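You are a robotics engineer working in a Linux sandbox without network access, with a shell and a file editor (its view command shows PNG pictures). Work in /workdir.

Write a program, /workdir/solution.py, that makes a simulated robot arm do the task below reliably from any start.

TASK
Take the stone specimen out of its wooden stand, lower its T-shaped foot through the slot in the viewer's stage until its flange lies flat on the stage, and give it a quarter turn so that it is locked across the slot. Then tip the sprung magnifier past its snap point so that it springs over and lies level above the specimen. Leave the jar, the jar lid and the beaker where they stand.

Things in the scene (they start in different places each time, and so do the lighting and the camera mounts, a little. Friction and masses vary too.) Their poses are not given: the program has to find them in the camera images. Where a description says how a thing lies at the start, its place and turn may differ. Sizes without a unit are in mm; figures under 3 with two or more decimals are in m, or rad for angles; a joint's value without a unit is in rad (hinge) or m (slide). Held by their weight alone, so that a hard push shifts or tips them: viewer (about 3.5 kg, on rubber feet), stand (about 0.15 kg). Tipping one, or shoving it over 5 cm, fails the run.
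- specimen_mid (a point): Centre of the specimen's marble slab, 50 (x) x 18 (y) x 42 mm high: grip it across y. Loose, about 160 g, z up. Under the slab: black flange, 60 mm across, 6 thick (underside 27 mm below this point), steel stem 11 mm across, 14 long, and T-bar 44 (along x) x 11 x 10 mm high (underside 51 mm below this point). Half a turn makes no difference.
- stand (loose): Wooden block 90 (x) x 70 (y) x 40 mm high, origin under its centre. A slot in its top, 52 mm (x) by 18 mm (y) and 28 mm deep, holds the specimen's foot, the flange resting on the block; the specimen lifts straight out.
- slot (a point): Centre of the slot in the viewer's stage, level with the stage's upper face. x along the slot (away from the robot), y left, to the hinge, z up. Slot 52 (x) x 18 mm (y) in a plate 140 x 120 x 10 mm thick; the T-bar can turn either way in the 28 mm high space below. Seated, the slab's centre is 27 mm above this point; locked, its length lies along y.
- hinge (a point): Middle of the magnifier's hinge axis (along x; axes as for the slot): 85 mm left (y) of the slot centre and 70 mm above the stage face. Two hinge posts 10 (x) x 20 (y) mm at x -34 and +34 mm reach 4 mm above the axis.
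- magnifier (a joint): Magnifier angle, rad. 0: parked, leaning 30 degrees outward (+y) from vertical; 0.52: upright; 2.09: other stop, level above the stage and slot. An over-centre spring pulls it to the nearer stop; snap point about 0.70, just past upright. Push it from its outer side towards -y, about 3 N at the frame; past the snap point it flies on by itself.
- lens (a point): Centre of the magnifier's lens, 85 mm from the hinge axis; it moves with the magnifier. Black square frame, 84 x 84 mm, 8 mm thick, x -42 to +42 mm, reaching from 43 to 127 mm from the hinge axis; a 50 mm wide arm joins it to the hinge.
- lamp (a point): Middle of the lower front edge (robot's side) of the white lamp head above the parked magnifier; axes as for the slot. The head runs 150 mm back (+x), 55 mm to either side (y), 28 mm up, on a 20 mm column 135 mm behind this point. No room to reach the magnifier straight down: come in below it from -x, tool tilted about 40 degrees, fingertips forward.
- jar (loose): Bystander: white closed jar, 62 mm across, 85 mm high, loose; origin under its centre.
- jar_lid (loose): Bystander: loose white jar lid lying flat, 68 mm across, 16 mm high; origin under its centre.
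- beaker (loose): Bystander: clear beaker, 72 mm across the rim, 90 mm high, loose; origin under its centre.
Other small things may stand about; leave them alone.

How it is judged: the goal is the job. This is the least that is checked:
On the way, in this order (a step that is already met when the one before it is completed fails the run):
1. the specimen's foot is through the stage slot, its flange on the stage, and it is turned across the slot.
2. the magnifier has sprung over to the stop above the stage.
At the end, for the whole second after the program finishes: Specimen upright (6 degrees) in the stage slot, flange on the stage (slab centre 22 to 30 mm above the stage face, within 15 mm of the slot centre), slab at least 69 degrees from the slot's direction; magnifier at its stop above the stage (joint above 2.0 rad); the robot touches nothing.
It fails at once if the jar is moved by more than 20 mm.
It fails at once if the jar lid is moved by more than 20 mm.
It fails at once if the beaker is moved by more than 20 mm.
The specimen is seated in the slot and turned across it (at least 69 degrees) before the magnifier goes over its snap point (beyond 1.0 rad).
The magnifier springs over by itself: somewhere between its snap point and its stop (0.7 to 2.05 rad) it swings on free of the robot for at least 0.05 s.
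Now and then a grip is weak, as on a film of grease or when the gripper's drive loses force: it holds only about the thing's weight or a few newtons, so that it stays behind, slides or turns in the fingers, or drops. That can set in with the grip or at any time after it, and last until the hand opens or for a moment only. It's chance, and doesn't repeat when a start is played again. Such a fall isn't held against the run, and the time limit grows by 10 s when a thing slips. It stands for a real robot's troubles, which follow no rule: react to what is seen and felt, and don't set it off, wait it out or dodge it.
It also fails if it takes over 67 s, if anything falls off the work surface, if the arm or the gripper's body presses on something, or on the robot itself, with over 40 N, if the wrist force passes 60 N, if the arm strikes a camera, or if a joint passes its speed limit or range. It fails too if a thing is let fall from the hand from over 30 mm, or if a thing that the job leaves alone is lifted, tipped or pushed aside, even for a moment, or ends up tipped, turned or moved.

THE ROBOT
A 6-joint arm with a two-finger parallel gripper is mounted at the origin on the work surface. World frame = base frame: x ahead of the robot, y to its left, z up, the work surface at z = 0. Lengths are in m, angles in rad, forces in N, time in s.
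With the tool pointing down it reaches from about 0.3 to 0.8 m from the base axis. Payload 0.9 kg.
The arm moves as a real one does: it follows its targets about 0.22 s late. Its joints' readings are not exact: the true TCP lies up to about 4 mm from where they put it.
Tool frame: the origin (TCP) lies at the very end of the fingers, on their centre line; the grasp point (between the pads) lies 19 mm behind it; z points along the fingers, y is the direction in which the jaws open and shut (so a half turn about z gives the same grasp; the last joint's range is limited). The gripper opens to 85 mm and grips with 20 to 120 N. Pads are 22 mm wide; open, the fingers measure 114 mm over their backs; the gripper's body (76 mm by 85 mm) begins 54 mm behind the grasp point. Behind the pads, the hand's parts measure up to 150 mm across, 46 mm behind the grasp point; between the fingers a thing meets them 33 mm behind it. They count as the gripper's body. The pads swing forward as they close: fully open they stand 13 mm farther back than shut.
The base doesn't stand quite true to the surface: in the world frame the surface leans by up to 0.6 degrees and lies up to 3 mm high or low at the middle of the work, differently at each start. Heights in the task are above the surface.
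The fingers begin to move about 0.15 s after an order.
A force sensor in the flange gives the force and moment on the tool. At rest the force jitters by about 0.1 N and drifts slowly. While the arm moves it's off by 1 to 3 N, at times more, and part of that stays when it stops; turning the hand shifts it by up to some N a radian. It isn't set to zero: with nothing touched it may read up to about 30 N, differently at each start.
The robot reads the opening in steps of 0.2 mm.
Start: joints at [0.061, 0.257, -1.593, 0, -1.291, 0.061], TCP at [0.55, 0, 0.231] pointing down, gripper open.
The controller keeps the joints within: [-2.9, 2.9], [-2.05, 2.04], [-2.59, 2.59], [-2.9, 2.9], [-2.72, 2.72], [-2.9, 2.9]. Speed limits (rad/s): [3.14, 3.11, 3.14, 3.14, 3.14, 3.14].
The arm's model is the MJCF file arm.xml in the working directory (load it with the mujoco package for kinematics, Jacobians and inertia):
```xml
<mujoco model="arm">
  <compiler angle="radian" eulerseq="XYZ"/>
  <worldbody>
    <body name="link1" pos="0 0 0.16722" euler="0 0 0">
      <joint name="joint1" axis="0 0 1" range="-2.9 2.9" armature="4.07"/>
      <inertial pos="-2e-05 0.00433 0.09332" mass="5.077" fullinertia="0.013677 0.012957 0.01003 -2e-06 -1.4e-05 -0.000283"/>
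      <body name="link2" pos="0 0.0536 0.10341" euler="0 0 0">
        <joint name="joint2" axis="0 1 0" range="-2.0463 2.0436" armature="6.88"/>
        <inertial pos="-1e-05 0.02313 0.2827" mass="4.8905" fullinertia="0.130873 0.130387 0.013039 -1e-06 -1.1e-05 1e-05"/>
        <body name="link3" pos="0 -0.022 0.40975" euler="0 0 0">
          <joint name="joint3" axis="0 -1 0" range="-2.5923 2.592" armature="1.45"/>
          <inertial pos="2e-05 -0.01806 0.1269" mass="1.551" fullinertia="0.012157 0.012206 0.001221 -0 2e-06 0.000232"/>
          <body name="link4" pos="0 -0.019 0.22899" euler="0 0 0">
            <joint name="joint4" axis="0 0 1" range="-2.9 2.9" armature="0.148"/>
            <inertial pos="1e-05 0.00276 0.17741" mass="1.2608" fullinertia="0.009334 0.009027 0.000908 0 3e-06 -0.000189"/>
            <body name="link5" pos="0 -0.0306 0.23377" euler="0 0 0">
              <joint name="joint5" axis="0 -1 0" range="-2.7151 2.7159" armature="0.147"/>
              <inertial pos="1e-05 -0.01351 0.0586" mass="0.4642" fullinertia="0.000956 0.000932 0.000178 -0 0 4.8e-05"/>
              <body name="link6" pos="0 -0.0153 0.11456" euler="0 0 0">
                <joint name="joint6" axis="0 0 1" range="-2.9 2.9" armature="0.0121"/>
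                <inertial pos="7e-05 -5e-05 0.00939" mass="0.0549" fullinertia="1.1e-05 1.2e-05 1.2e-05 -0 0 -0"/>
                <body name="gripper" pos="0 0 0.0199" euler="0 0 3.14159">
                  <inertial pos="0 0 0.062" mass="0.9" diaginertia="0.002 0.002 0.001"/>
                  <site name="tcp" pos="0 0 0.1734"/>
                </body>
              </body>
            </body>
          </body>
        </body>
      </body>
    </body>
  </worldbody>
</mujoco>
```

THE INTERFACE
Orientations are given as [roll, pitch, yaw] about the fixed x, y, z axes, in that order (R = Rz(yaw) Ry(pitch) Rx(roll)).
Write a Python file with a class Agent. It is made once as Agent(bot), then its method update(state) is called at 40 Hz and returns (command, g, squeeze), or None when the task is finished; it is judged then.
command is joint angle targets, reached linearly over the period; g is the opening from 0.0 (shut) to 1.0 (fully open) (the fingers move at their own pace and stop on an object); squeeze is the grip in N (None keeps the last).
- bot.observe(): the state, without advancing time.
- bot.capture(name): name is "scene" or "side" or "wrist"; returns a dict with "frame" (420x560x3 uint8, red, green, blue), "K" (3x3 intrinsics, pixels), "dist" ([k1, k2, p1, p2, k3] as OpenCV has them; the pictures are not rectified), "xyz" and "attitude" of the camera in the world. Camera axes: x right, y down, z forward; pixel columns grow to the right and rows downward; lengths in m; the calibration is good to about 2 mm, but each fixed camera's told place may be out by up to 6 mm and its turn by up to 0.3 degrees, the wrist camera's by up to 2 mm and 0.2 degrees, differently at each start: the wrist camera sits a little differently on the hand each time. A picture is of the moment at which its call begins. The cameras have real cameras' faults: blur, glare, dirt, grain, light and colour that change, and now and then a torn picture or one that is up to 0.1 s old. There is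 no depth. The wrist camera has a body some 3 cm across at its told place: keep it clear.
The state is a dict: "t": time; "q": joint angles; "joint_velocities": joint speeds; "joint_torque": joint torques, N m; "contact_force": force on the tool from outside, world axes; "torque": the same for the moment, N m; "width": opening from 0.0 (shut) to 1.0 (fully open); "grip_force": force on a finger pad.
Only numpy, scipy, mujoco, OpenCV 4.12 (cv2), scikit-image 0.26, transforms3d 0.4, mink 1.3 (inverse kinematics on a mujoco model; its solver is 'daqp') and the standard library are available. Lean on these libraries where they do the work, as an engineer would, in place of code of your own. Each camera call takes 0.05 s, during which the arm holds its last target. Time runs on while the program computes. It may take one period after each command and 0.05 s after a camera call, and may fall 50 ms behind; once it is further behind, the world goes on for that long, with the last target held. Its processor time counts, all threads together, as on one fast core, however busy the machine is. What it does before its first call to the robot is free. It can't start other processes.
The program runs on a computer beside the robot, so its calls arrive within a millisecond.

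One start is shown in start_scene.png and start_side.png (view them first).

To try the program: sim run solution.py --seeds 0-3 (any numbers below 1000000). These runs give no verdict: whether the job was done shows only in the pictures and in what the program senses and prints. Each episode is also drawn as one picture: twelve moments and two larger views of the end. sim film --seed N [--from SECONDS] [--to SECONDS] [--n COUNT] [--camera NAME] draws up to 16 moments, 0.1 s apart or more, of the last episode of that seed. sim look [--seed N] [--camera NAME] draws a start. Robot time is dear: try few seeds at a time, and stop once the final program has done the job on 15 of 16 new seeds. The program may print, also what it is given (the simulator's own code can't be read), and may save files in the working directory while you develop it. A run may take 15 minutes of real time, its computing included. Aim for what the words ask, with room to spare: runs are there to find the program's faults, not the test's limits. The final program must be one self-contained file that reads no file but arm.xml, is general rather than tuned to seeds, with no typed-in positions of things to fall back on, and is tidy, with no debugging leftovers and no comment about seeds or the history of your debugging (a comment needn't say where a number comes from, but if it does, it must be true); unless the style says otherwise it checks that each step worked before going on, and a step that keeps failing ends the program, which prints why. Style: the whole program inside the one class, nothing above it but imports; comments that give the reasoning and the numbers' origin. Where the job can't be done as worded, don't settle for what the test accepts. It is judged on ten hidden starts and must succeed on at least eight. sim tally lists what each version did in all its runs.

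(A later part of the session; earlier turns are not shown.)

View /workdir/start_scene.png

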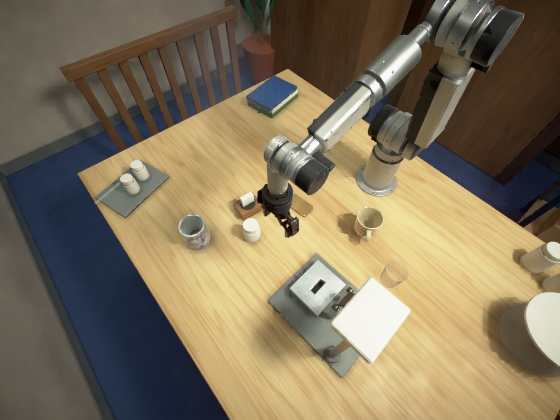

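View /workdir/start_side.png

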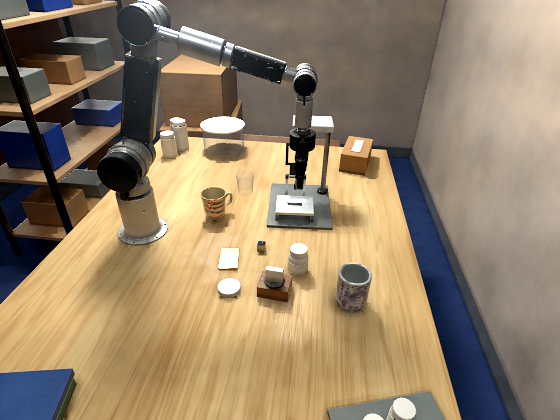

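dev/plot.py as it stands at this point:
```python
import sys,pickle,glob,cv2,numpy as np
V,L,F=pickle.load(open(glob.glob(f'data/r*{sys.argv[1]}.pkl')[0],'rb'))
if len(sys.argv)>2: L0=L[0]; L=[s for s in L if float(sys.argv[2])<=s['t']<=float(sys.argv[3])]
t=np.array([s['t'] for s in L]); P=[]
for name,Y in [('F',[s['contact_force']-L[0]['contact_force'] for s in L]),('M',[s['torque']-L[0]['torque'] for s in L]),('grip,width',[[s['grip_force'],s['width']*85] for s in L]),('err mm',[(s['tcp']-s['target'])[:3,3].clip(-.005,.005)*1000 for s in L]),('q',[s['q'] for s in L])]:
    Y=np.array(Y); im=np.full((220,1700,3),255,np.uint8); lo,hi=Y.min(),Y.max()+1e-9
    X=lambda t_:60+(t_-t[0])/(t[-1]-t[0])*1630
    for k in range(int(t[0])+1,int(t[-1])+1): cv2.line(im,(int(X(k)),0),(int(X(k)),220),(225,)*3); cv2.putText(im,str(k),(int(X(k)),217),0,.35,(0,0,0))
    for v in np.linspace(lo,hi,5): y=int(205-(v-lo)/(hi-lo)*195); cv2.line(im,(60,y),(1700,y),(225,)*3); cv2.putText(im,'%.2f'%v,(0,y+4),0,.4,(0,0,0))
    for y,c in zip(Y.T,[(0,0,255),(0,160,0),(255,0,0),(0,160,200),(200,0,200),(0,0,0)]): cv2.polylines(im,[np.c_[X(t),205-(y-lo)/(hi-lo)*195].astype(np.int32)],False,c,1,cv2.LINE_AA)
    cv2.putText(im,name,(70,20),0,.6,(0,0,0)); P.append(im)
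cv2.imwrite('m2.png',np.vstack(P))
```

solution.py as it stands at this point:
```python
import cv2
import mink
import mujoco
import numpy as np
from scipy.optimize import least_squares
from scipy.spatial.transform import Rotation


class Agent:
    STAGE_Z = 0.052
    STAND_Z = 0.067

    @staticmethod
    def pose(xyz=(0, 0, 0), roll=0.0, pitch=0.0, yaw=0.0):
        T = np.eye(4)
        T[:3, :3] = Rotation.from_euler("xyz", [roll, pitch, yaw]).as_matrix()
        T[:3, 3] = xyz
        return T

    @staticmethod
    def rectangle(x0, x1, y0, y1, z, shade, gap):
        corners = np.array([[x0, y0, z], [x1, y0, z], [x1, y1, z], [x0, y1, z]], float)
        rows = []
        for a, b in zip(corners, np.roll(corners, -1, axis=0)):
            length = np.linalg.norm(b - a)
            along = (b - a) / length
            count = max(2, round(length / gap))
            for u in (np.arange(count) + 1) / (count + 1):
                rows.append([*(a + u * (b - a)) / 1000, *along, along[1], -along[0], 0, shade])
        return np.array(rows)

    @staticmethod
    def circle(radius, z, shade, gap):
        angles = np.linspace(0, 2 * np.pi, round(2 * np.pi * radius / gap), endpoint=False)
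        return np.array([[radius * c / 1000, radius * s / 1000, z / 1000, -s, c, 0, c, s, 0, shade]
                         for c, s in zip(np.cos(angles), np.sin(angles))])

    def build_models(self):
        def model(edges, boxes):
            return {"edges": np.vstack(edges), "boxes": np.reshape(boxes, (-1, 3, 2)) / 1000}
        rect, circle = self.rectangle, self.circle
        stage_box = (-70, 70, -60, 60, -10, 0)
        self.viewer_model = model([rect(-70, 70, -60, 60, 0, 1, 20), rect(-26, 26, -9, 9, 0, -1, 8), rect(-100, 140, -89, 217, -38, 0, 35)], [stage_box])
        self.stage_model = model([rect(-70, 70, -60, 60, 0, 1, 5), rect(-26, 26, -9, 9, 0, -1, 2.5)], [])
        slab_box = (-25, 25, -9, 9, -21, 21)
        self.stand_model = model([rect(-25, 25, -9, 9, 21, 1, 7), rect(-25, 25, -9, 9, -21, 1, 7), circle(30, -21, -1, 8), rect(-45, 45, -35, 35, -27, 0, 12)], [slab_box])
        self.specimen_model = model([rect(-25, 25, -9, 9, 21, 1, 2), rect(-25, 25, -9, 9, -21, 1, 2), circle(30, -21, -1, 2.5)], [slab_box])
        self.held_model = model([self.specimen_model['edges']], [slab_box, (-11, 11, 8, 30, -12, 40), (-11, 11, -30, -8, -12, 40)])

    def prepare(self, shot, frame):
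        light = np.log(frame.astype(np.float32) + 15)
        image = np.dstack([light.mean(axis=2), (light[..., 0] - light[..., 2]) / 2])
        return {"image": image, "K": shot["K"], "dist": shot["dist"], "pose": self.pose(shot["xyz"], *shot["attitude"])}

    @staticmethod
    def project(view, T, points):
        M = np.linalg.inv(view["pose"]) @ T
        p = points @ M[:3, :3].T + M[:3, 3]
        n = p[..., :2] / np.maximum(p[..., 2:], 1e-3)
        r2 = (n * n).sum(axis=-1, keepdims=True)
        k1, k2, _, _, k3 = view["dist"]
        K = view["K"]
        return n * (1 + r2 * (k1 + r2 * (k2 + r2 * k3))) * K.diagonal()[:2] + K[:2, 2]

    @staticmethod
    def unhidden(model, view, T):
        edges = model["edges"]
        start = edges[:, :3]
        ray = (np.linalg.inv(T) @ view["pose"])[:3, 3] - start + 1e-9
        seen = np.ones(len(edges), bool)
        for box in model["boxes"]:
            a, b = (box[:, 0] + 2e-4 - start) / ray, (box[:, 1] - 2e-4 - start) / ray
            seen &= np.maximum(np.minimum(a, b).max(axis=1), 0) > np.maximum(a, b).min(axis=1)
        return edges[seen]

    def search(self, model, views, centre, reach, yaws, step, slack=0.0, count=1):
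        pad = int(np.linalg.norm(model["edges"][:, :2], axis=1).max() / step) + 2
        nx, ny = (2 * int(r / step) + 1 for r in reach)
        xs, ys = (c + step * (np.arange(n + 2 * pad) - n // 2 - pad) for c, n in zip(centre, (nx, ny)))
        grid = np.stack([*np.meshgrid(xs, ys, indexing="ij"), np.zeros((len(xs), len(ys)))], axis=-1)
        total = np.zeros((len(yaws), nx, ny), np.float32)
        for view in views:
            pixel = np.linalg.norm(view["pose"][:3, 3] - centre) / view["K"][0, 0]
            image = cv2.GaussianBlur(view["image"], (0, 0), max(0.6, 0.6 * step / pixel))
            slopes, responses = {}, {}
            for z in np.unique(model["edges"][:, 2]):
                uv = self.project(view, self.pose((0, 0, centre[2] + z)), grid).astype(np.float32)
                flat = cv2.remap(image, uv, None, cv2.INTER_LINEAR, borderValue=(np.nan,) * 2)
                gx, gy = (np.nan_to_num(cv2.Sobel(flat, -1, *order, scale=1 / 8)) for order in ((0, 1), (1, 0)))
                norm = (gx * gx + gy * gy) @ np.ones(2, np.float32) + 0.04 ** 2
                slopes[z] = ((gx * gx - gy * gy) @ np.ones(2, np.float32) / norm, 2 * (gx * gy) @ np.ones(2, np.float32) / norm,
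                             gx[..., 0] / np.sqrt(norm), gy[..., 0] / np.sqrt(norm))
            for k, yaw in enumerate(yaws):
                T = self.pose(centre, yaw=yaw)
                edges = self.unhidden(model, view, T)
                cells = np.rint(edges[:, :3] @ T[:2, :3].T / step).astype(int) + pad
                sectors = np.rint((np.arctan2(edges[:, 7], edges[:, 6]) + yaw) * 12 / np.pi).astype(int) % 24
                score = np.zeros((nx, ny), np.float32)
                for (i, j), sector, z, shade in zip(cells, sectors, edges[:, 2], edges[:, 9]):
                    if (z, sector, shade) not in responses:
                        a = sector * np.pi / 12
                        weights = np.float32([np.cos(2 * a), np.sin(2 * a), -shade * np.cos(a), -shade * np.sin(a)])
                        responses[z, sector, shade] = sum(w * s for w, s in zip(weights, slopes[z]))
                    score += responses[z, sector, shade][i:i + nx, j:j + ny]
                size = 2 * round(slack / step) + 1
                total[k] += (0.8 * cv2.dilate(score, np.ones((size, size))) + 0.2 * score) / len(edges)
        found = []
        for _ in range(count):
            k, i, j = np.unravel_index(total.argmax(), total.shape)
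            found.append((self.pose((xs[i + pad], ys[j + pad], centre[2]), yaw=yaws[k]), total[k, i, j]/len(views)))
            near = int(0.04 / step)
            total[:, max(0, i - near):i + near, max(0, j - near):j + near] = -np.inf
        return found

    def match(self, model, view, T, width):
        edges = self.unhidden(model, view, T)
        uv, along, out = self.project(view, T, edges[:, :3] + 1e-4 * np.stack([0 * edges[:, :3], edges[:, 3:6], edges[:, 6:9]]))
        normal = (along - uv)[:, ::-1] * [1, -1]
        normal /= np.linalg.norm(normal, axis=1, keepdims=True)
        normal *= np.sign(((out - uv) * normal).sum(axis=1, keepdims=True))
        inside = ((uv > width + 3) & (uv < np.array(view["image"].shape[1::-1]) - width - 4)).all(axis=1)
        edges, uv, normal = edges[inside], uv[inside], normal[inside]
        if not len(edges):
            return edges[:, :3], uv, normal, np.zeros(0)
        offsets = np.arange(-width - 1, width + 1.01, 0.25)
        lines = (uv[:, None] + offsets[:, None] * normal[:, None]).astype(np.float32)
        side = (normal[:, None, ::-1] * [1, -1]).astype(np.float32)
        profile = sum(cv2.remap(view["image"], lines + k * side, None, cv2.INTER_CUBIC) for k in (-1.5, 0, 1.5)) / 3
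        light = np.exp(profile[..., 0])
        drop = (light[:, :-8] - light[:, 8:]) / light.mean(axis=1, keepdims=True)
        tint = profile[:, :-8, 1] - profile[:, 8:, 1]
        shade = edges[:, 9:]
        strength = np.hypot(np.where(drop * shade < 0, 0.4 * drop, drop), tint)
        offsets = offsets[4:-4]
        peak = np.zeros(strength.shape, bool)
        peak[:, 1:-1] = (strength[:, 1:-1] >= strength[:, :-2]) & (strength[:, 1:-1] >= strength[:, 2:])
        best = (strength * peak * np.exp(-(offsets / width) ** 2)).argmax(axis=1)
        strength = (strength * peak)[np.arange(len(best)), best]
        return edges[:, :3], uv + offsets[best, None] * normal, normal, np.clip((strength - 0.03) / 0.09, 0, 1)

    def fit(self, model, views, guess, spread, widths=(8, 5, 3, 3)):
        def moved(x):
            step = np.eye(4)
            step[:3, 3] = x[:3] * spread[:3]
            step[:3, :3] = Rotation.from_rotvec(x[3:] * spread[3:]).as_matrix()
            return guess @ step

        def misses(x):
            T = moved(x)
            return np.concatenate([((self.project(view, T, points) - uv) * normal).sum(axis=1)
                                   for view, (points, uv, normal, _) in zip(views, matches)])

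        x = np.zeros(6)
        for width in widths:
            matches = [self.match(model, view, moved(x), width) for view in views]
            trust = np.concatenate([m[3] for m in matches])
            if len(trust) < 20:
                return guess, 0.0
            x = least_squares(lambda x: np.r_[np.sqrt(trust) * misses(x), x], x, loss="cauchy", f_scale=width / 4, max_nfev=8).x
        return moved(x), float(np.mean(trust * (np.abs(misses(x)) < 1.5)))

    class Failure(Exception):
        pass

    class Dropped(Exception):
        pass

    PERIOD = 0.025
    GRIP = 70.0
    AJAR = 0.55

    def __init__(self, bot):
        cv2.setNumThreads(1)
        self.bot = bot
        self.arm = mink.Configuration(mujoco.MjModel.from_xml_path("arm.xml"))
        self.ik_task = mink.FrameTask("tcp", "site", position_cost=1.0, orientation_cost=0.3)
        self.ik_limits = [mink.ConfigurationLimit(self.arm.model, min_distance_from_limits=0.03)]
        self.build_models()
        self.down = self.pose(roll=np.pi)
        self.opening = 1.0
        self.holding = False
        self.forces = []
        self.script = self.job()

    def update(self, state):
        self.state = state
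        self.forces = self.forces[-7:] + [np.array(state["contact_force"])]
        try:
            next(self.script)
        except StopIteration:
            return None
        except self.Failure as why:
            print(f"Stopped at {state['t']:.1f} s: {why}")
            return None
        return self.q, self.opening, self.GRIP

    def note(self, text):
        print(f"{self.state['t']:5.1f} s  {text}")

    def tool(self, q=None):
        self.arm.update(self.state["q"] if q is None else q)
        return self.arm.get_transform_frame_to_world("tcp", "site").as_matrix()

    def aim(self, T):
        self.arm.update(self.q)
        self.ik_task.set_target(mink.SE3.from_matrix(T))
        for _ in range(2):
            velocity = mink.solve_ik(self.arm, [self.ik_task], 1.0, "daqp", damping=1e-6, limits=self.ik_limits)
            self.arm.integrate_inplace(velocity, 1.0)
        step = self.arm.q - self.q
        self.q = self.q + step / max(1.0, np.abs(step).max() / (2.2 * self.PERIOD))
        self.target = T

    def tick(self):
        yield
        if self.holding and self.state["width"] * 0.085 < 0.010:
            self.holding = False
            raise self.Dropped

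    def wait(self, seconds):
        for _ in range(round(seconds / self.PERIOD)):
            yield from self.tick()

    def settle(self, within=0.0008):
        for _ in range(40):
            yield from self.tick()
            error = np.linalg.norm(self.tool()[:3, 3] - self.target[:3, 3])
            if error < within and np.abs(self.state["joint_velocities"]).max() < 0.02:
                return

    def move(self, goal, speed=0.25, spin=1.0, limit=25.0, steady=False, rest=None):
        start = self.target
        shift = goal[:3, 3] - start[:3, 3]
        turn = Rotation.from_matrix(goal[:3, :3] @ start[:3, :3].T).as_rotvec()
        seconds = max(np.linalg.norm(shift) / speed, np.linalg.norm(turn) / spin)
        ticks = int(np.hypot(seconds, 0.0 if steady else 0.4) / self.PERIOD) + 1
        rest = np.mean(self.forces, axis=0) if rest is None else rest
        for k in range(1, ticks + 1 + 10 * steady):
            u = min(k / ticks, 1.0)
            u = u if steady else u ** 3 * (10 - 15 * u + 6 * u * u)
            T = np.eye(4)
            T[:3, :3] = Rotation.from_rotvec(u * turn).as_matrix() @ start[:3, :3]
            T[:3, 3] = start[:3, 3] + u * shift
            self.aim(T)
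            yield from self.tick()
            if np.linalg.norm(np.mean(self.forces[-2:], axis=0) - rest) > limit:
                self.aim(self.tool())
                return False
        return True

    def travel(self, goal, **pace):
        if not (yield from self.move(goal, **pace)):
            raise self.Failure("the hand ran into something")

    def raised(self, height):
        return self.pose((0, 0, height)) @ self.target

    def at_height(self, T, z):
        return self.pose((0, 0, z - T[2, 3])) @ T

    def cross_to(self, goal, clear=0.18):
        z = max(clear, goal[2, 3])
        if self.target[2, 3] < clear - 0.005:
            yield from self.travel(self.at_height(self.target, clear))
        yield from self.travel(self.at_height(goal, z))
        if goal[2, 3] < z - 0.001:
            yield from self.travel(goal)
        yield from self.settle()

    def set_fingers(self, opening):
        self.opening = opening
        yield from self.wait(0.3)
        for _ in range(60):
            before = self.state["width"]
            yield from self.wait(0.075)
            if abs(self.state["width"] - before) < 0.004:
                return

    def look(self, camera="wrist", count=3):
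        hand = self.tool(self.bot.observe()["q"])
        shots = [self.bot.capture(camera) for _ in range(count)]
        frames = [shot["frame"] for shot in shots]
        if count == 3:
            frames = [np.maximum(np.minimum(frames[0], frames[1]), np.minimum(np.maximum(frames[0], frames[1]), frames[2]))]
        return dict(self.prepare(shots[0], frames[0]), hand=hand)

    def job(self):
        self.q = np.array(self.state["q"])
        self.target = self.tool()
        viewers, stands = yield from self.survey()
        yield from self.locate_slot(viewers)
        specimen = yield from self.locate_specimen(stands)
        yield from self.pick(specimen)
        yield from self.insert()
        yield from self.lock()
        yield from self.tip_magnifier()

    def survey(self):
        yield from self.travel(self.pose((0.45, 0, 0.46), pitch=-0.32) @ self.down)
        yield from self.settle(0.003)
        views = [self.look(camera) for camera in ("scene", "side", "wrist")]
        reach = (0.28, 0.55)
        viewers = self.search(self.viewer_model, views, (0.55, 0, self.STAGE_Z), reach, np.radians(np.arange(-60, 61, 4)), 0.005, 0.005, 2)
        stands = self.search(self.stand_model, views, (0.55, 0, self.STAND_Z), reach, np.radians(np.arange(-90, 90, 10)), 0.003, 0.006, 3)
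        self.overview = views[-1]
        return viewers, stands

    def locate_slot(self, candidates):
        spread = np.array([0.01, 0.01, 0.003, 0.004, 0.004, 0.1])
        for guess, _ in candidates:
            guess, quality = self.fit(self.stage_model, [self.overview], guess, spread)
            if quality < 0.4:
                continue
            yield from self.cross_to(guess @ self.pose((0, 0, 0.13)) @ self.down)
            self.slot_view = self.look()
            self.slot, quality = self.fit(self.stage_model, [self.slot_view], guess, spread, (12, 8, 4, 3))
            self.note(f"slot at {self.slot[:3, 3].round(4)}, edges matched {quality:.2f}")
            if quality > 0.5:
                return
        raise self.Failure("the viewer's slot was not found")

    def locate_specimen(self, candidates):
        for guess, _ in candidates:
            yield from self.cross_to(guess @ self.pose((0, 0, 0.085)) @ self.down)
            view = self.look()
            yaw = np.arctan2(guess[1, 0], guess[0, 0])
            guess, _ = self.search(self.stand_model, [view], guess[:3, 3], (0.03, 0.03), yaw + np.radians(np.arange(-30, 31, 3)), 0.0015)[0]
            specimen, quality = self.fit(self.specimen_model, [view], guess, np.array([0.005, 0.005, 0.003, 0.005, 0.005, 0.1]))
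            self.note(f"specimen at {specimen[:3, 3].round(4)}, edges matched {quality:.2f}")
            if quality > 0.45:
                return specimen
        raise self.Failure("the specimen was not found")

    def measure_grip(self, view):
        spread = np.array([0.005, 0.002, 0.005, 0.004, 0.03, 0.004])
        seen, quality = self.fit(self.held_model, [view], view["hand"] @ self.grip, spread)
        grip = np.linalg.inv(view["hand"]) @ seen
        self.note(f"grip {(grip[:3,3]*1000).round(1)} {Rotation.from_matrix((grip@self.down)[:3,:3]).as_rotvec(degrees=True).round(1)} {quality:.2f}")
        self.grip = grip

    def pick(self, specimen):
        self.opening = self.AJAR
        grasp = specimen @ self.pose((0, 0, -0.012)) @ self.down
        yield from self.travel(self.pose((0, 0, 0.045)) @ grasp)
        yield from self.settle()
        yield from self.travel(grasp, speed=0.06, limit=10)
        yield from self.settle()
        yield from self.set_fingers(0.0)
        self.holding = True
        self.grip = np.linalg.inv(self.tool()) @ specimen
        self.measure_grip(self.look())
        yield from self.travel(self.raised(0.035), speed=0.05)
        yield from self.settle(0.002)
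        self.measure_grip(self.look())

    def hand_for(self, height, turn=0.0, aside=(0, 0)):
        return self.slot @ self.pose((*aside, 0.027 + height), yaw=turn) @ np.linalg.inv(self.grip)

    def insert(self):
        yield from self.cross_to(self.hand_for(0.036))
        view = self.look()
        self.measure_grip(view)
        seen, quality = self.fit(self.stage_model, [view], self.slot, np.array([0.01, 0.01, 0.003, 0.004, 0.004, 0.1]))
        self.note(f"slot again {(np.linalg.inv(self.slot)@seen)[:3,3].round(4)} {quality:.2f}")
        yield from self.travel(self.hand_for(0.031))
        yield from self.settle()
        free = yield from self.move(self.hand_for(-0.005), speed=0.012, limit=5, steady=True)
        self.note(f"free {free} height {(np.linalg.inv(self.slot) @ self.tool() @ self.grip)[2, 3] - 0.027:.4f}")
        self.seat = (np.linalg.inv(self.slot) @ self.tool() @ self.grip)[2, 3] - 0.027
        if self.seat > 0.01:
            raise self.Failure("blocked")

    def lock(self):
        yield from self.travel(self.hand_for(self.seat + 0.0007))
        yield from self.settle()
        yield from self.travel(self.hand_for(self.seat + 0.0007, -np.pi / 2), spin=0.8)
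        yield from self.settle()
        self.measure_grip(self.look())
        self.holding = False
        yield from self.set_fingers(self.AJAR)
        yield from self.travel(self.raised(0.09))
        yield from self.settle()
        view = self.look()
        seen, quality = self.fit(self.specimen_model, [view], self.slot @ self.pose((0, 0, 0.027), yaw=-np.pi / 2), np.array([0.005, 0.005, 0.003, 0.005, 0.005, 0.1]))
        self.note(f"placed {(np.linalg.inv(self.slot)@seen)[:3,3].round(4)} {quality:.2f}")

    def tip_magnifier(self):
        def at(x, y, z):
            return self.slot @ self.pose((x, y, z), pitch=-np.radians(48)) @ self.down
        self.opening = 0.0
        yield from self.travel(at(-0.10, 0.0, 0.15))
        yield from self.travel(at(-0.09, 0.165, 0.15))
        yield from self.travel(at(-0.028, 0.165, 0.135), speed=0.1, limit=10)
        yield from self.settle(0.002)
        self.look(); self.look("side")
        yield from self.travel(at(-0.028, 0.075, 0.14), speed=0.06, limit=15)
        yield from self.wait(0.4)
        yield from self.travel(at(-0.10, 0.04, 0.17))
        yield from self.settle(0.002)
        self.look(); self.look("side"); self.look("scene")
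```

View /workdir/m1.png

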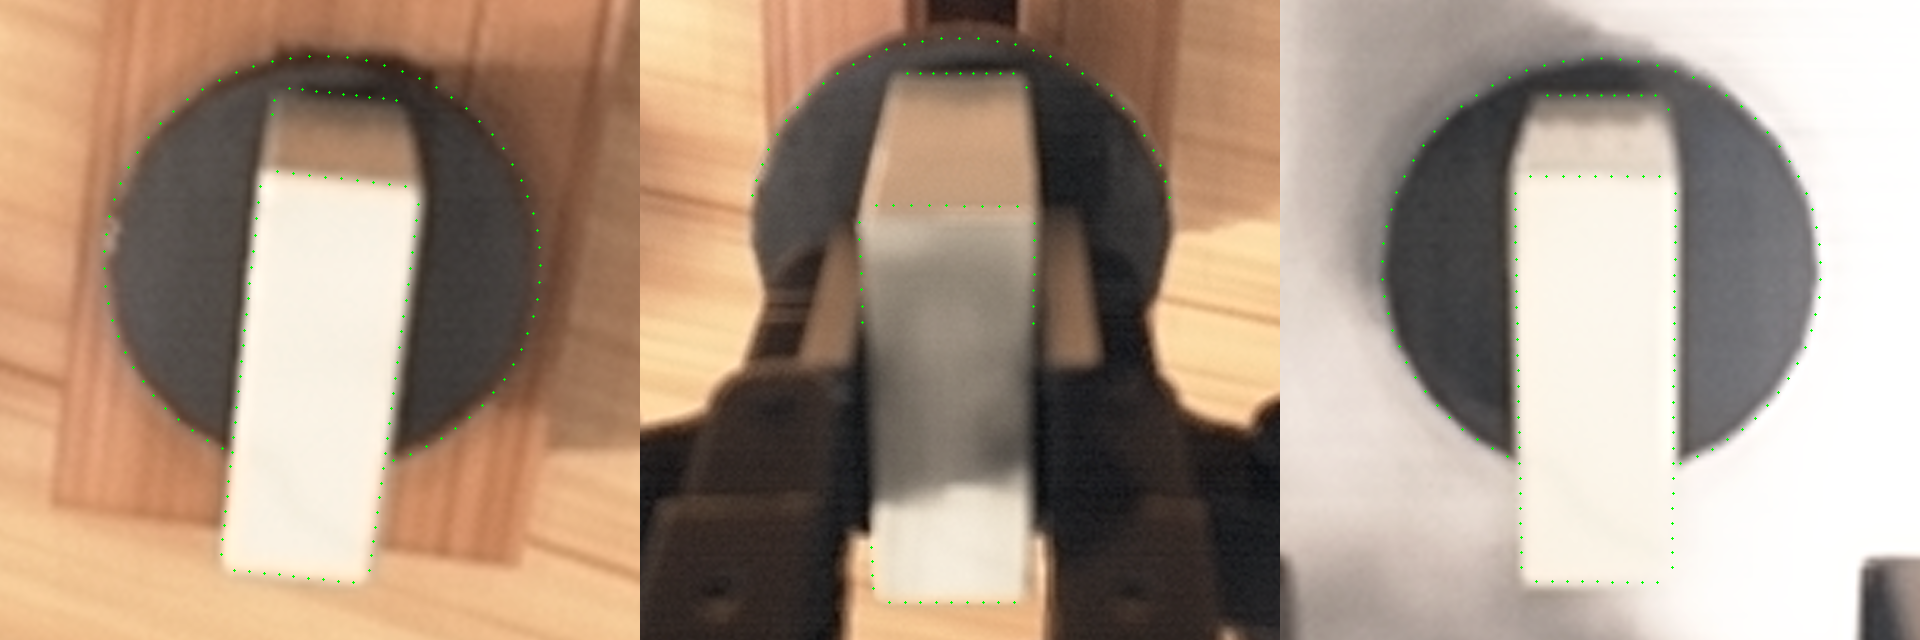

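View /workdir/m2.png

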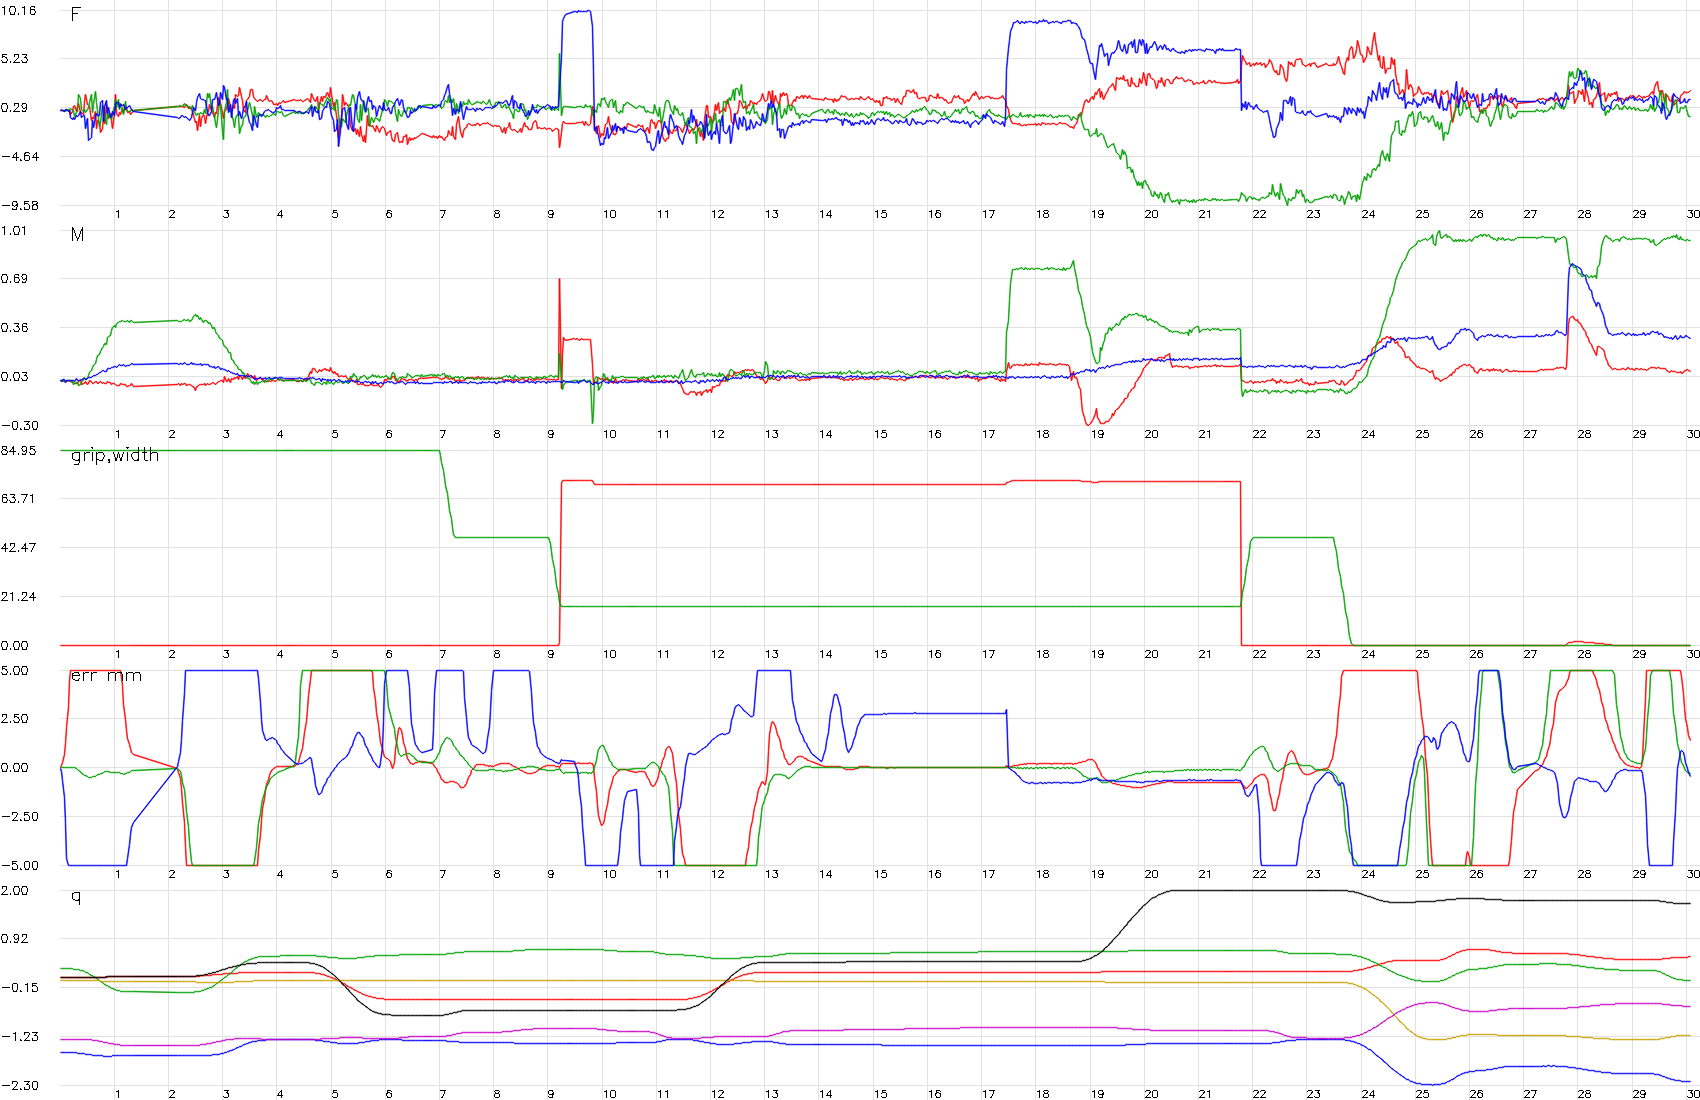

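```bash
cd /workdir; python - <<'E'
s=open('solution.py').read()
def rep(a,b):
    global s
    assert s.count(a)==1,a
    s=s.replace(a,b)
def between(a,b,new):
    global s
    i=s.index(a); j=s.index(b,i) if b else len(s); s=s[:i]+new+s[j:]
rep("along[1], -along[0], 0, shade])","along[1], -along[0], 0, shade, 0])")
rep("def circle(radius, z, shade, gap):","def circle(radius, z, shade, gap, facing=0):")
rep("c, s, 0, shade]","c, s, 0, shade, facing]")
between("        self.specimen_model =","    def prepare",'''        corners = np.array([[x * 0.025, y * 0.009, z, 0, 0, 1, 0, y, 0, 1, 0] for x in (-1, 1) for y in (-1, 1) for z in np.linspace(-0.016, 0.016, 9)])
        specimen = [rect(-25, 25, -9, 9, 21, 1, 2), rect(-25, 25, -9, 9, -21, 1, 2), corners, circle(30, -21, -1, 2.5, -1), circle(30, -27, -1, 2.5, 1)]
        self.specimen_model = model(specimen, [slab_box])
        self.held_model = model(specimen, [slab_box, (-11, 11, 9.1, 30, -12, 40), (-11, 11, -30, -9.1, -12, 40)])
        self.frame_model = model([rect(-42, 42, -42, 42, 4, -1, 3), rect(-34, 34, -34, 34, 4, 1, 3)], [])

''')
rep("        seen = np.ones(len(edges), bool)\n","        seen = edges[:, 10] * (ray * edges[:, 6:9]).sum(axis=1) >= 0\n")
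rep("return edges[:, :3], uv, normal, np.zeros(0)","return edges, uv, normal, np.zeros(0)")
rep("shade = edges[:, 9:]","shade = edges[:, 9:10]")
rep("return edges[:, :3], uv + offs","return edges, uv + offs")
rep("x[3:] * spread[3:]","x[3:6] * spread[3:]")
rep("""((self.project(view, T, points) - uv) * normal).sum(axis=1)
                                   for view, (points, uv,""","""((self.project(view, T, edges[:, :3]) - uv) * normal).sum(axis=1) + 0.5 * x[6] * edges[:, 9]
                                   for view, (edges, uv,""")
rep("x = np.zeros(6)","x = np.zeros(7)")
open('solution.py','w').write(s)
E
cat > dev/t2.py <<'E'
import sys,pickle,glob; sys.path.insert(0,'.')
from solution import *
A=Agent(None)
V,L,F=pickle.load(open(glob.glob(f'data/r*{sys.argv[1]}.pkl')[0],'rb'))
for m,ids,g,r in F:
    c=V[ids[0]]; v=A.prepare(c,c['frame']); i=ids[0]
    if len(m['edges'])==len(A.stage_model['edges']): mm=A.stage_model; sp=[[.01,.01,.003,.004,.004,.1]]
    elif len(m['boxes'])==3: mm=A.held_model; sp=[[.005,.002,.005,.004,.05,.004],[.005,.002,.005,.002,.002,.002]]
    else: mm=A.specimen_model; sp=[[.005,.005,.003,.003,.003,.1]]
    g=A.pose(g[:3,3],yaw=np.arctan2(g[1,0],g[0,0]))
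    for s in sp:
        T,q=A.fit(mm,[v],g,np.array(s)); print(i,(T[:3,3]*1000).round(1),Rotation.from_matrix(T[:3,:3]).as_euler('xyz',degrees=True).round(1),round(q,2),((np.linalg.inv(c['hand'])@T)[:3,3]*1000).round(1))
    if i==3: slot=T
for i in (10,12,13,14):
    c=V[i]; v=A.prepare(c,c['frame']); T,q=A.fit(A.frame_model,[v],slot@A.pose((0,0,.07)),np.array([.002]*3+[.01]*3),(6,4,3)); print(i,q,(np.linalg.inv(slot)@T)[:3,3])
E
python dev/t2.py 707
```

```text
2 [651.6  83.   58.5] [  0.    0.1 -12.5] 0.98 [ 67.  -83.  441.4]
3 [656.6  84.4  56.9] [ -0.   -0.  -12.5] 1.0 [  3.6  -2.1 129.7]
4 [ 593.4 -299.6   65.6] [-0.1  0.1 13.7] 0.96 [-0.   3.1 87.1]
5 [ 594.2 -300.5   65.9] [ 0.1  1.8 13. ] 0.8 [ -0.4   0.8 -10.3]
5 [ 593.5 -300.6   65.2] [ 0.   0.  13.2] 0.75 [-1.1  0.8 -9.6]
6 [ 593.9 -300.3   99.5] [ 0.1  2.1 13.2] 0.8 [ -0.3   0.8 -10.5]
6 [ 594.  -300.3   99.6] [ 0.   2.1 13.2] 0.79 [ -0.2   0.9 -10.6]
7 [655.5  84.5 116.9] [  0.1   0.4 -12.6] 0.75 [ -0.6   0.9 -10.2]
7 [655.4  84.5 116.7] [  0.    0.  -12.5] 0.74 [ -0.6   0.9 -10. ]
7 [656.8  84.6  56.1] [  0.    1.  -12.4] 0.57 [-1.7  0.6 50.6]
8 [654.9  84.4  79.9] [   0.2    1.4 -101.6] 0.77 [  0.2   1.2 -11. ]
8 [655.   85.   79.2] [ 1.000e-01  0.000e+00 -1.016e+02] 0.78 [ -0.4   1.2 -10.4]
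9 [655.2  84.4  76. ] [ 4.00e-01 -1.00e-01 -1.02e+02] 0.91 [-3.5  1.2 82.7]
10 0.17277240753173828 [ 0.00213518 -0.00765836  0.05896628]
12 0.7610286474227905 [0.00411516 0.00014239 0.05893507]
13 0.9117646813392639 [-0.00106114  0.00038525  0.06399506]
14 0.8774577975273132 [-0.00852365 -0.00559896  0.03680292]
```

```bash
cd /workdir; python - <<'E'
s=open('solution.py').read()
def rep(a,b):
    global s
    assert s.count(a)==1,a
    s=s.replace(a,b)
def between(a,b,new):
    global s
    i=s.index(a); j=s.index(b,i) if b else len(s); s=s[:i]+new+s[j:]
rep("np.r_[np.sqrt(trust) * misses(x), x], x, loss=\"cauchy\", f_scale=width / 4, max_nfev=8).x","np.r_[0.4 * np.sqrt(trust) * misses(x), x], x, loss=soft, max_nfev=8).x")
rep("            x = least_squares(","""            scale = np.r_[np.full(len(trust), 0.1 * width), np.full(7, 3.0)] ** 2

            def soft(z):
                return np.array([scale * np.log1p(z / scale), scale / (scale + z), -scale / (scale + z) ** 2])

            x = least_squares(""")
rep("        def moved(x):","        spread = np.array(spread)\n\n        def moved(x):")
between("    def job(self):",None,'''    def job(self):
        self.q = np.array(self.state["q"])
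        self.target = self.tool()
        yield from self.survey()
        yield from self.locate_slot()
        specimen = yield from self.locate_specimen()
        for _ in range(5):
            try:
                yield from self.grasp(specimen)
                if self.seated(specimen) or ((yield from self.lift_out()) and (yield from self.insert())):
                    yield from self.turn()
            except self.Dropped:
                self.note("the specimen slipped out of the fingers")
            last = self.tool() @ self.grip
            yield from self.release()
            specimen = self.find_again(last)
            if self.seated(specimen) and self.crossing(specimen) > np.radians(82):
                self.note("specimen locked")
                break
        else:
            raise self.Failure("the specimen could not be locked in the slot")
        yield from self.tip_magnifier()

    def survey(self):
        yield from self.travel(self.pose((0.45, 0, 0.46), pitch=-0.32) @ self.down)
        yield from self.settle(0.003)
        self.overview = [self.look(camera) for camera in ("scene", "side", "wrist")]

    def locate_slot(self):
        spread = (0.01, 0.01, 0.002, 0.003, 0.003, 0.1)
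        yaws = np.radians(np.arange(-60, 61, 4))
        for guess, _ in self.search(self.viewer_model, self.overview, (0.55, 0, self.STAGE_Z), (0.28, 0.55), yaws, 0.005, 0.005, 2):
            guess, quality = self.fit(self.stage_model, self.overview[-1:], guess, spread)
            if quality < 0.4:
                continue
            yield from self.cross_to(guess @ self.pose((0, 0, 0.13)) @ self.down)
            self.slot, quality = self.fit(self.stage_model, [self.look()], self.upright(guess, self.STAGE_Z), spread, (12, 8, 4, 3))
            self.note(f"slot at {self.slot[:3, 3].round(4)}, edges matched {quality:.2f}")
            if quality > 0.5:
                return
        raise self.Failure("the viewer's slot was not found")

    @staticmethod
    def heading(T):
        return np.arctan2(T[1, 0], T[0, 0])

    def upright(self, T, z):
        return self.pose((T[0, 3], T[1, 3], z), yaw=self.heading(T))

    def close_up(self, model, view, guess):
        yaws = self.heading(guess) + np.radians(np.arange(-30, 31, 3))
        guess, _ = self.search(model, [view], guess[:3, 3], (0.03, 0.03), yaws, 0.0015)[0]
        specimen, quality = self.fit(self.specimen_model, [view], guess, (0.005, 0.005, 0.0015, 0.003, 0.003, 0.1), (5, 4, 3))
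        self.note(f"specimen at {specimen[:3, 3].round(4)}, edges matched {quality:.2f}")
        return specimen if quality > 0.5 else None

    def locate_specimen(self):
        yaws = np.radians(np.arange(-90, 90, 10))
        for guess, _ in self.search(self.stand_model, self.overview, (0.55, 0, self.STAND_Z), (0.28, 0.55), yaws, 0.003, 0.006, 3):
            yield from self.cross_to(guess @ self.pose((0, 0, 0.08)) @ self.down)
            specimen = self.close_up(self.stand_model, self.look(), guess)
            if specimen is not None:
                return specimen
        raise self.Failure("the specimen was not found")

    def find_again(self, last):
        at_slot = np.linalg.norm((last - self.slot)[:2, 3]) < 0.03
        z = self.slot[2, 3] + 0.027 if at_slot else self.STAND_Z
        specimen = self.close_up(self.specimen_model, self.look(), self.upright(last, z))
        if specimen is None:
            yield_ = [self.look(c) for c in ("scene", "side")]
            raise self.Failure("the specimen is lost")
        return specimen

    def seated(self, specimen):
        x, y, z = (np.linalg.inv(self.slot) @ specimen)[:3, 3]
        return np.hypot(x, y) < 0.012 and abs(z - 0.027) < 0.008

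    def crossing(self, specimen):
        return np.arccos(abs(specimen[:3, 0] @ self.slot[:3, 0]))

    def grasp(self, specimen):
        self.opening = self.AJAR
        grasp = specimen @ self.pose((0, 0, -0.012)) @ self.down
        self.grip = np.linalg.inv(grasp) @ specimen
        yield from self.travel(self.pose((0, 0, 0.045)) @ grasp)
        yield from self.travel(grasp, speed=0.06, limit=10)
        yield from self.settle()
        yield from self.set_fingers(0.0)
        if not 0.014 < self.state["width"] * 0.085 < 0.022:
            raise self.Dropped
        self.holding = True
        view = self.look()
        seen, _ = self.fit(self.held_model, [view], view["hand"] @ self.grip, (0.005, 0.002, 0.003, 0.002, 0.002, 0.002))
        self.grip = np.linalg.inv(view["hand"]) @ seen
        self.sighting, self.clarity = self.sight(view, self.grip)
        self.note(f"grip {(self.grip[:3,3]*1000).round(1)} {self.clarity:.2f}")

    def sight(self, view, grip):
        seen, quality = self.fit(self.held_model, [view], view["hand"] @ grip, (0.005, 0.001, 0.005, 0.002, 0.05, 0.002), (7, 4, 3))
        return np.linalg.inv(view["hand"]) @ seen, quality

    def slipped(self):
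        view = self.look()
        sighting, quality = self.sight(view, self.sighting)
        if quality < 0.8 * self.clarity:
            def support(grip):
                return self.match(self.held_model, view, view["hand"] @ grip, 4)[3].sum()
            guesses = [self.pose((0, 0, slide), pitch=pitch) @ self.sighting for slide in np.arange(-0.012, 0.04, 0.003) for pitch in np.arange(-0.3, 0.31, 0.1)]
            trials = [self.sight(view, grip) for grip in sorted(guesses, key=support)[-5:]]
            sighting, quality = max(trials + [(sighting, quality - 1e-9)], key=lambda trial: trial[1])
        change = np.linalg.inv(self.sighting) @ sighting
        slide, twist = np.linalg.norm(change[:3, 3]), Rotation.from_matrix(change[:3, :3]).magnitude()
        self.note(f"check {(change[:3,3]*1000).round(1)} {np.degrees(twist):.1f} {quality:.2f} F {self.state['grip_force']:.0f}")
        if quality < 0.4 or (slide < 0.0025 and twist < 0.06):
            return False
        self.note(f"the specimen has moved {slide * 1000:.0f} mm and {np.degrees(twist):.0f} degrees in the fingers")
        self.grip, self.sighting = self.grip @ change, sighting
        return True

    def lift_out(self):
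        start, before = self.target, self.grip
        yield from self.travel(self.raised(0.015), speed=0.05)
        yield from self.settle(0.002)
        if not self.slipped():
            return True
        yield from self.move(start @ before @ np.linalg.inv(self.grip), speed=0.015, limit=5, steady=True)
        return False

    def hand_for(self, height, turn=0.0, aside=(0, 0)):
        return self.slot @ self.pose((*aside, 0.027 + height), yaw=turn) @ np.linalg.inv(self.grip)

    def flange_height(self):
        return (np.linalg.inv(self.slot) @ self.tool() @ self.grip)[2, 3] - 0.027

    def insert(self):
        yield from self.cross_to(self.hand_for(0.036))
        firm = True
        for aside in ((0, 0), (0, 0), (0.003, 0), (-0.003, 0), (0, 0.003), (0, -0.003)):
            firm &= not self.slipped()
            yield from self.travel(self.hand_for(0.031, aside=aside))
            yield from self.settle()
            touched = not (yield from self.move(self.hand_for(-0.007, aside=aside), speed=0.015, limit=5, steady=True))
            yield from self.wait(0.15)
            firm &= not self.slipped()
            height = self.flange_height()
            self.note(f"flange {height * 1000:.1f} mm above the stage, touched {touched}")
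            if height < 0.009:
                if touched and firm:
                    self.slot = self.slot @ self.pose((0, 0, height))
                return firm
            yield from self.travel(self.hand_for(0.034, aside=aside))
            yield from self.settle()
        raise self.Failure("the foot does not go through the slot")

    def turn(self):
        now = self.target @ self.grip
        angle = (self.heading(now) - self.heading(self.slot) + np.pi / 2 + np.pi) % (2 * np.pi) - np.pi
        yield from self.travel(self.raised(0.001))
        now = self.target @ self.grip
        goal = now @ self.pose(yaw=-angle) @ np.linalg.inv(self.grip)
        if not (yield from self.move(goal, spin=0.8, limit=28)):
            self.note("the turn met resistance")
        yield from self.settle(0.0015)

    def release(self):
        self.holding = False
        yield from self.set_fingers(self.AJAR)
        yield from self.travel(self.raised(0.09))
        yield from self.settle(0.0015)

    def tip_magnifier(self):
        x, y = (self.slot @ [0, 0.05, 0, 1])[:2]
        swing = min(0.0, np.arctan2(y, x) - self.heading(self.slot) - 0.25)

        def at(x, y, z):
            return self.slot @ self.pose((x, y, z), pitch=-np.radians(42), yaw=swing) @ self.down

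        self.opening = 0.0
        yield from self.travel(at(-0.075, 0.02, 0.18))
        for depth in (-0.027, -0.020):
            yield from self.travel(at(-0.075, 0.17, 0.18))
            yield from self.travel(at(depth, 0.17, 0.135), speed=0.1, limit=10)
            yield from self.move(at(depth, 0.055, 0.14), speed=0.06, limit=15)
            yield from self.wait(0.3)
            yield from self.travel(at(-0.075, 0.04, 0.18))
            yield from self.settle(0.002)
            level = self.slot @ self.pose((0, 0, 0.07))
            _, quality = self.fit(self.frame_model, [self.look()], level, (0.002, 0.002, 0.003, 0.01, 0.01, 0.01), (7, 4, 3))
            self.note(f"magnifier's frame matched {quality:.2f} where it should lie")
            if quality > 0.45:
                return
        raise self.Failure("the magnifier did not spring over")
''')
open('solution.py','w').write(s)
E
cat > dev/kin.py <<'E'
import sys; sys.path.insert(0,'.')
from solution import *
class B(Agent):
    def look(s,*a): return None
    def fit(s,*a): return None,1
    def note(s,t): pass
    def job(s):
        s.q=np.array(s.state['q']); s.target=s.tool(); s.grip=s.pose((0,0,-.012))@s.down
        yield from s.cross_to(s.hand_for(0)); yield from s.turn(); yield from s.release(); yield from s.tip_magnifier()
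for r in (.46,.52,.7):
  for az in (-5,10,28):
    for yaw in (-25,0,20):
        A=B(None); a=np.radians(az); A.slot=A.pose((r*np.cos(a),r*np.sin(a),.052),yaw=np.radians(yaw))
        q=np.array([0.061, 0.257, -1.593, 0, -1.291, 0.061]); Q=[];E=[]
        while True:
            c=A.update(dict(t=0,q=q,contact_force=np.zeros(3),width=.2,joint_velocities=np.zeros(6)))
            if c is None: break
            q=c[0]; Q.append(q); E.append(np.linalg.norm((A.tool(q)-A.target)[:3,3]))
        Q=np.array(Q); print(r,az,yaw,'min',Q.min(0).round(2)[1:],'max',Q.max(0).round(2)[3:],'v %.2f err %.4f'%(np.abs(np.diff(Q,axis=0)).max()*40,max(E)))
E
python dev/kin.py
```

```text
0.46 -5 -25 min [-0.51 -2.52 -1.02 -1.29  0.06] max [ 0.   -0.65  1.99] v 1.45 err 0.0000
0.46 -5 0 min [-0.68 -2.56 -1.   -1.29 -0.01] max [ 0.   -0.5   1.66] v 2.12 err 0.0054
0.46 -5 20 min [-0.71 -2.56 -0.91 -1.29 -0.36] max [ 0.   -0.54  1.63] v 2.20 err 0.0119
0.46 10 -25 min [-0.29 -2.39 -0.97 -1.29  0.06] max [ 0.   -0.85  2.25] v 1.72 err 0.0000
0.46 10 0 min [-0.63 -2.56 -1.03 -1.29  0.06] max [ 0.   -0.51  1.82] v 1.45 err 0.0025
0.46 10 20 min [-0.69 -2.56 -0.99 -1.29 -0.1 ] max [ 0.   -0.51  1.66] v 2.19 err 0.0063
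0.46 28 -25 min [-0.05 -2.19 -0.87 -1.29  0.06] max [ 0.   -0.89  2.57] v 1.54 err 0.0000
0.46 28 0 min [-0.4  -2.46 -0.99 -1.29  0.06] max [ 0.   -0.76  2.13] v 1.45 err 0.0000
0.46 28 20 min [-0.65 -2.56 -1.03 -1.29  0.06] max [ 0.   -0.48  1.78] v 1.60 err 0.0033
0.52 -5 -25 min [-0.33 -2.42 -1.04 -1.29  0.06] max [ 0.   -0.58  1.98] v 1.45 err 0.0000
0.52 -5 0 min [-0.47 -2.49 -1.04 -1.29 -0.02] max [ 0.   -0.41  1.62] v 1.65 err 0.0000
0.52 -5 20 min [-0.54 -2.53 -1.   -1.29 -0.37] max [ 0.   -0.41  1.61] v 1.87 err 0.0000
0.52 10 -25 min [-0.15 -2.28 -0.99 -1.29  0.06] max [ 0.   -0.79  2.25] v 1.91 err 0.0000
0.52 10 0 min [-0.43 -2.47 -1.05 -1.29  0.06] max [ 0.   -0.42  1.81] v 1.45 err 0.0000
0.52 10 20 min [-0.48 -2.49 -1.03 -1.29 -0.11] max [ 0.   -0.41  1.62] v 1.73 err 0.0000
0.52 28 -25 min [ 0.07 -2.07 -0.89 -1.29  0.06] max [ 0.   -0.93  2.56] v 1.53 err 0.0000
0.52 28 0 min [-0.24 -2.35 -1.02 -1.29  0.06] max [ 0.   -0.7   2.12] v 1.45 err 0.0000
0.52 28 20 min [-0.44 -2.47 -1.05 -1.29  0.06] max [ 0.   -0.41  1.77] v 1.45 err 0.0000
0.7 -5 -25 min [ 0.11 -2.02 -0.95 -1.34  0.06] max [ 0.   -0.51  1.97] v 1.45 err 0.0000
0.7 -5 0 min [ 0.04 -2.09 -0.98 -1.34 -0.04] max [ 0.   -0.35  1.53] v 1.45 err 0.0000
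0.7 -5 20 min [-0.04 -2.18 -1.03 -1.34 -0.39] max [ 0.   -0.34  1.47] v 1.45 err 0.0000
0.7 10 -25 min [ 0.24 -1.87 -0.93 -1.34  0.06] max [ 0.   -0.75  2.23] v 1.45 err 0.0000
0.7 10 0 min [ 0.06 -2.07 -0.93 -1.34  0.06] max [ 0.   -0.36  1.79] v 1.45 err 0.0000
0.7 10 20 min [ 0.03 -2.1  -1.   -1.34 -0.13] max [ 0.   -0.35  1.44] v 1.45 err 0.0000
0.7 28 -25 min [ 0.26 -1.62 -0.85 -1.34  0.06] max [ 0.   -1.03  2.54] v 1.45 err 0.0000
0.7 28 0 min [ 0.18 -1.95 -0.95 -1.34  0.06] max [ 0.   -0.64  2.11] v 1.45 err 0.0000
0.7 28 20 min [ 0.05 -2.07 -0.93 -1.34  0.06] max [ 0.   -0.36  1.76] v 1.45 err 0.0000
```

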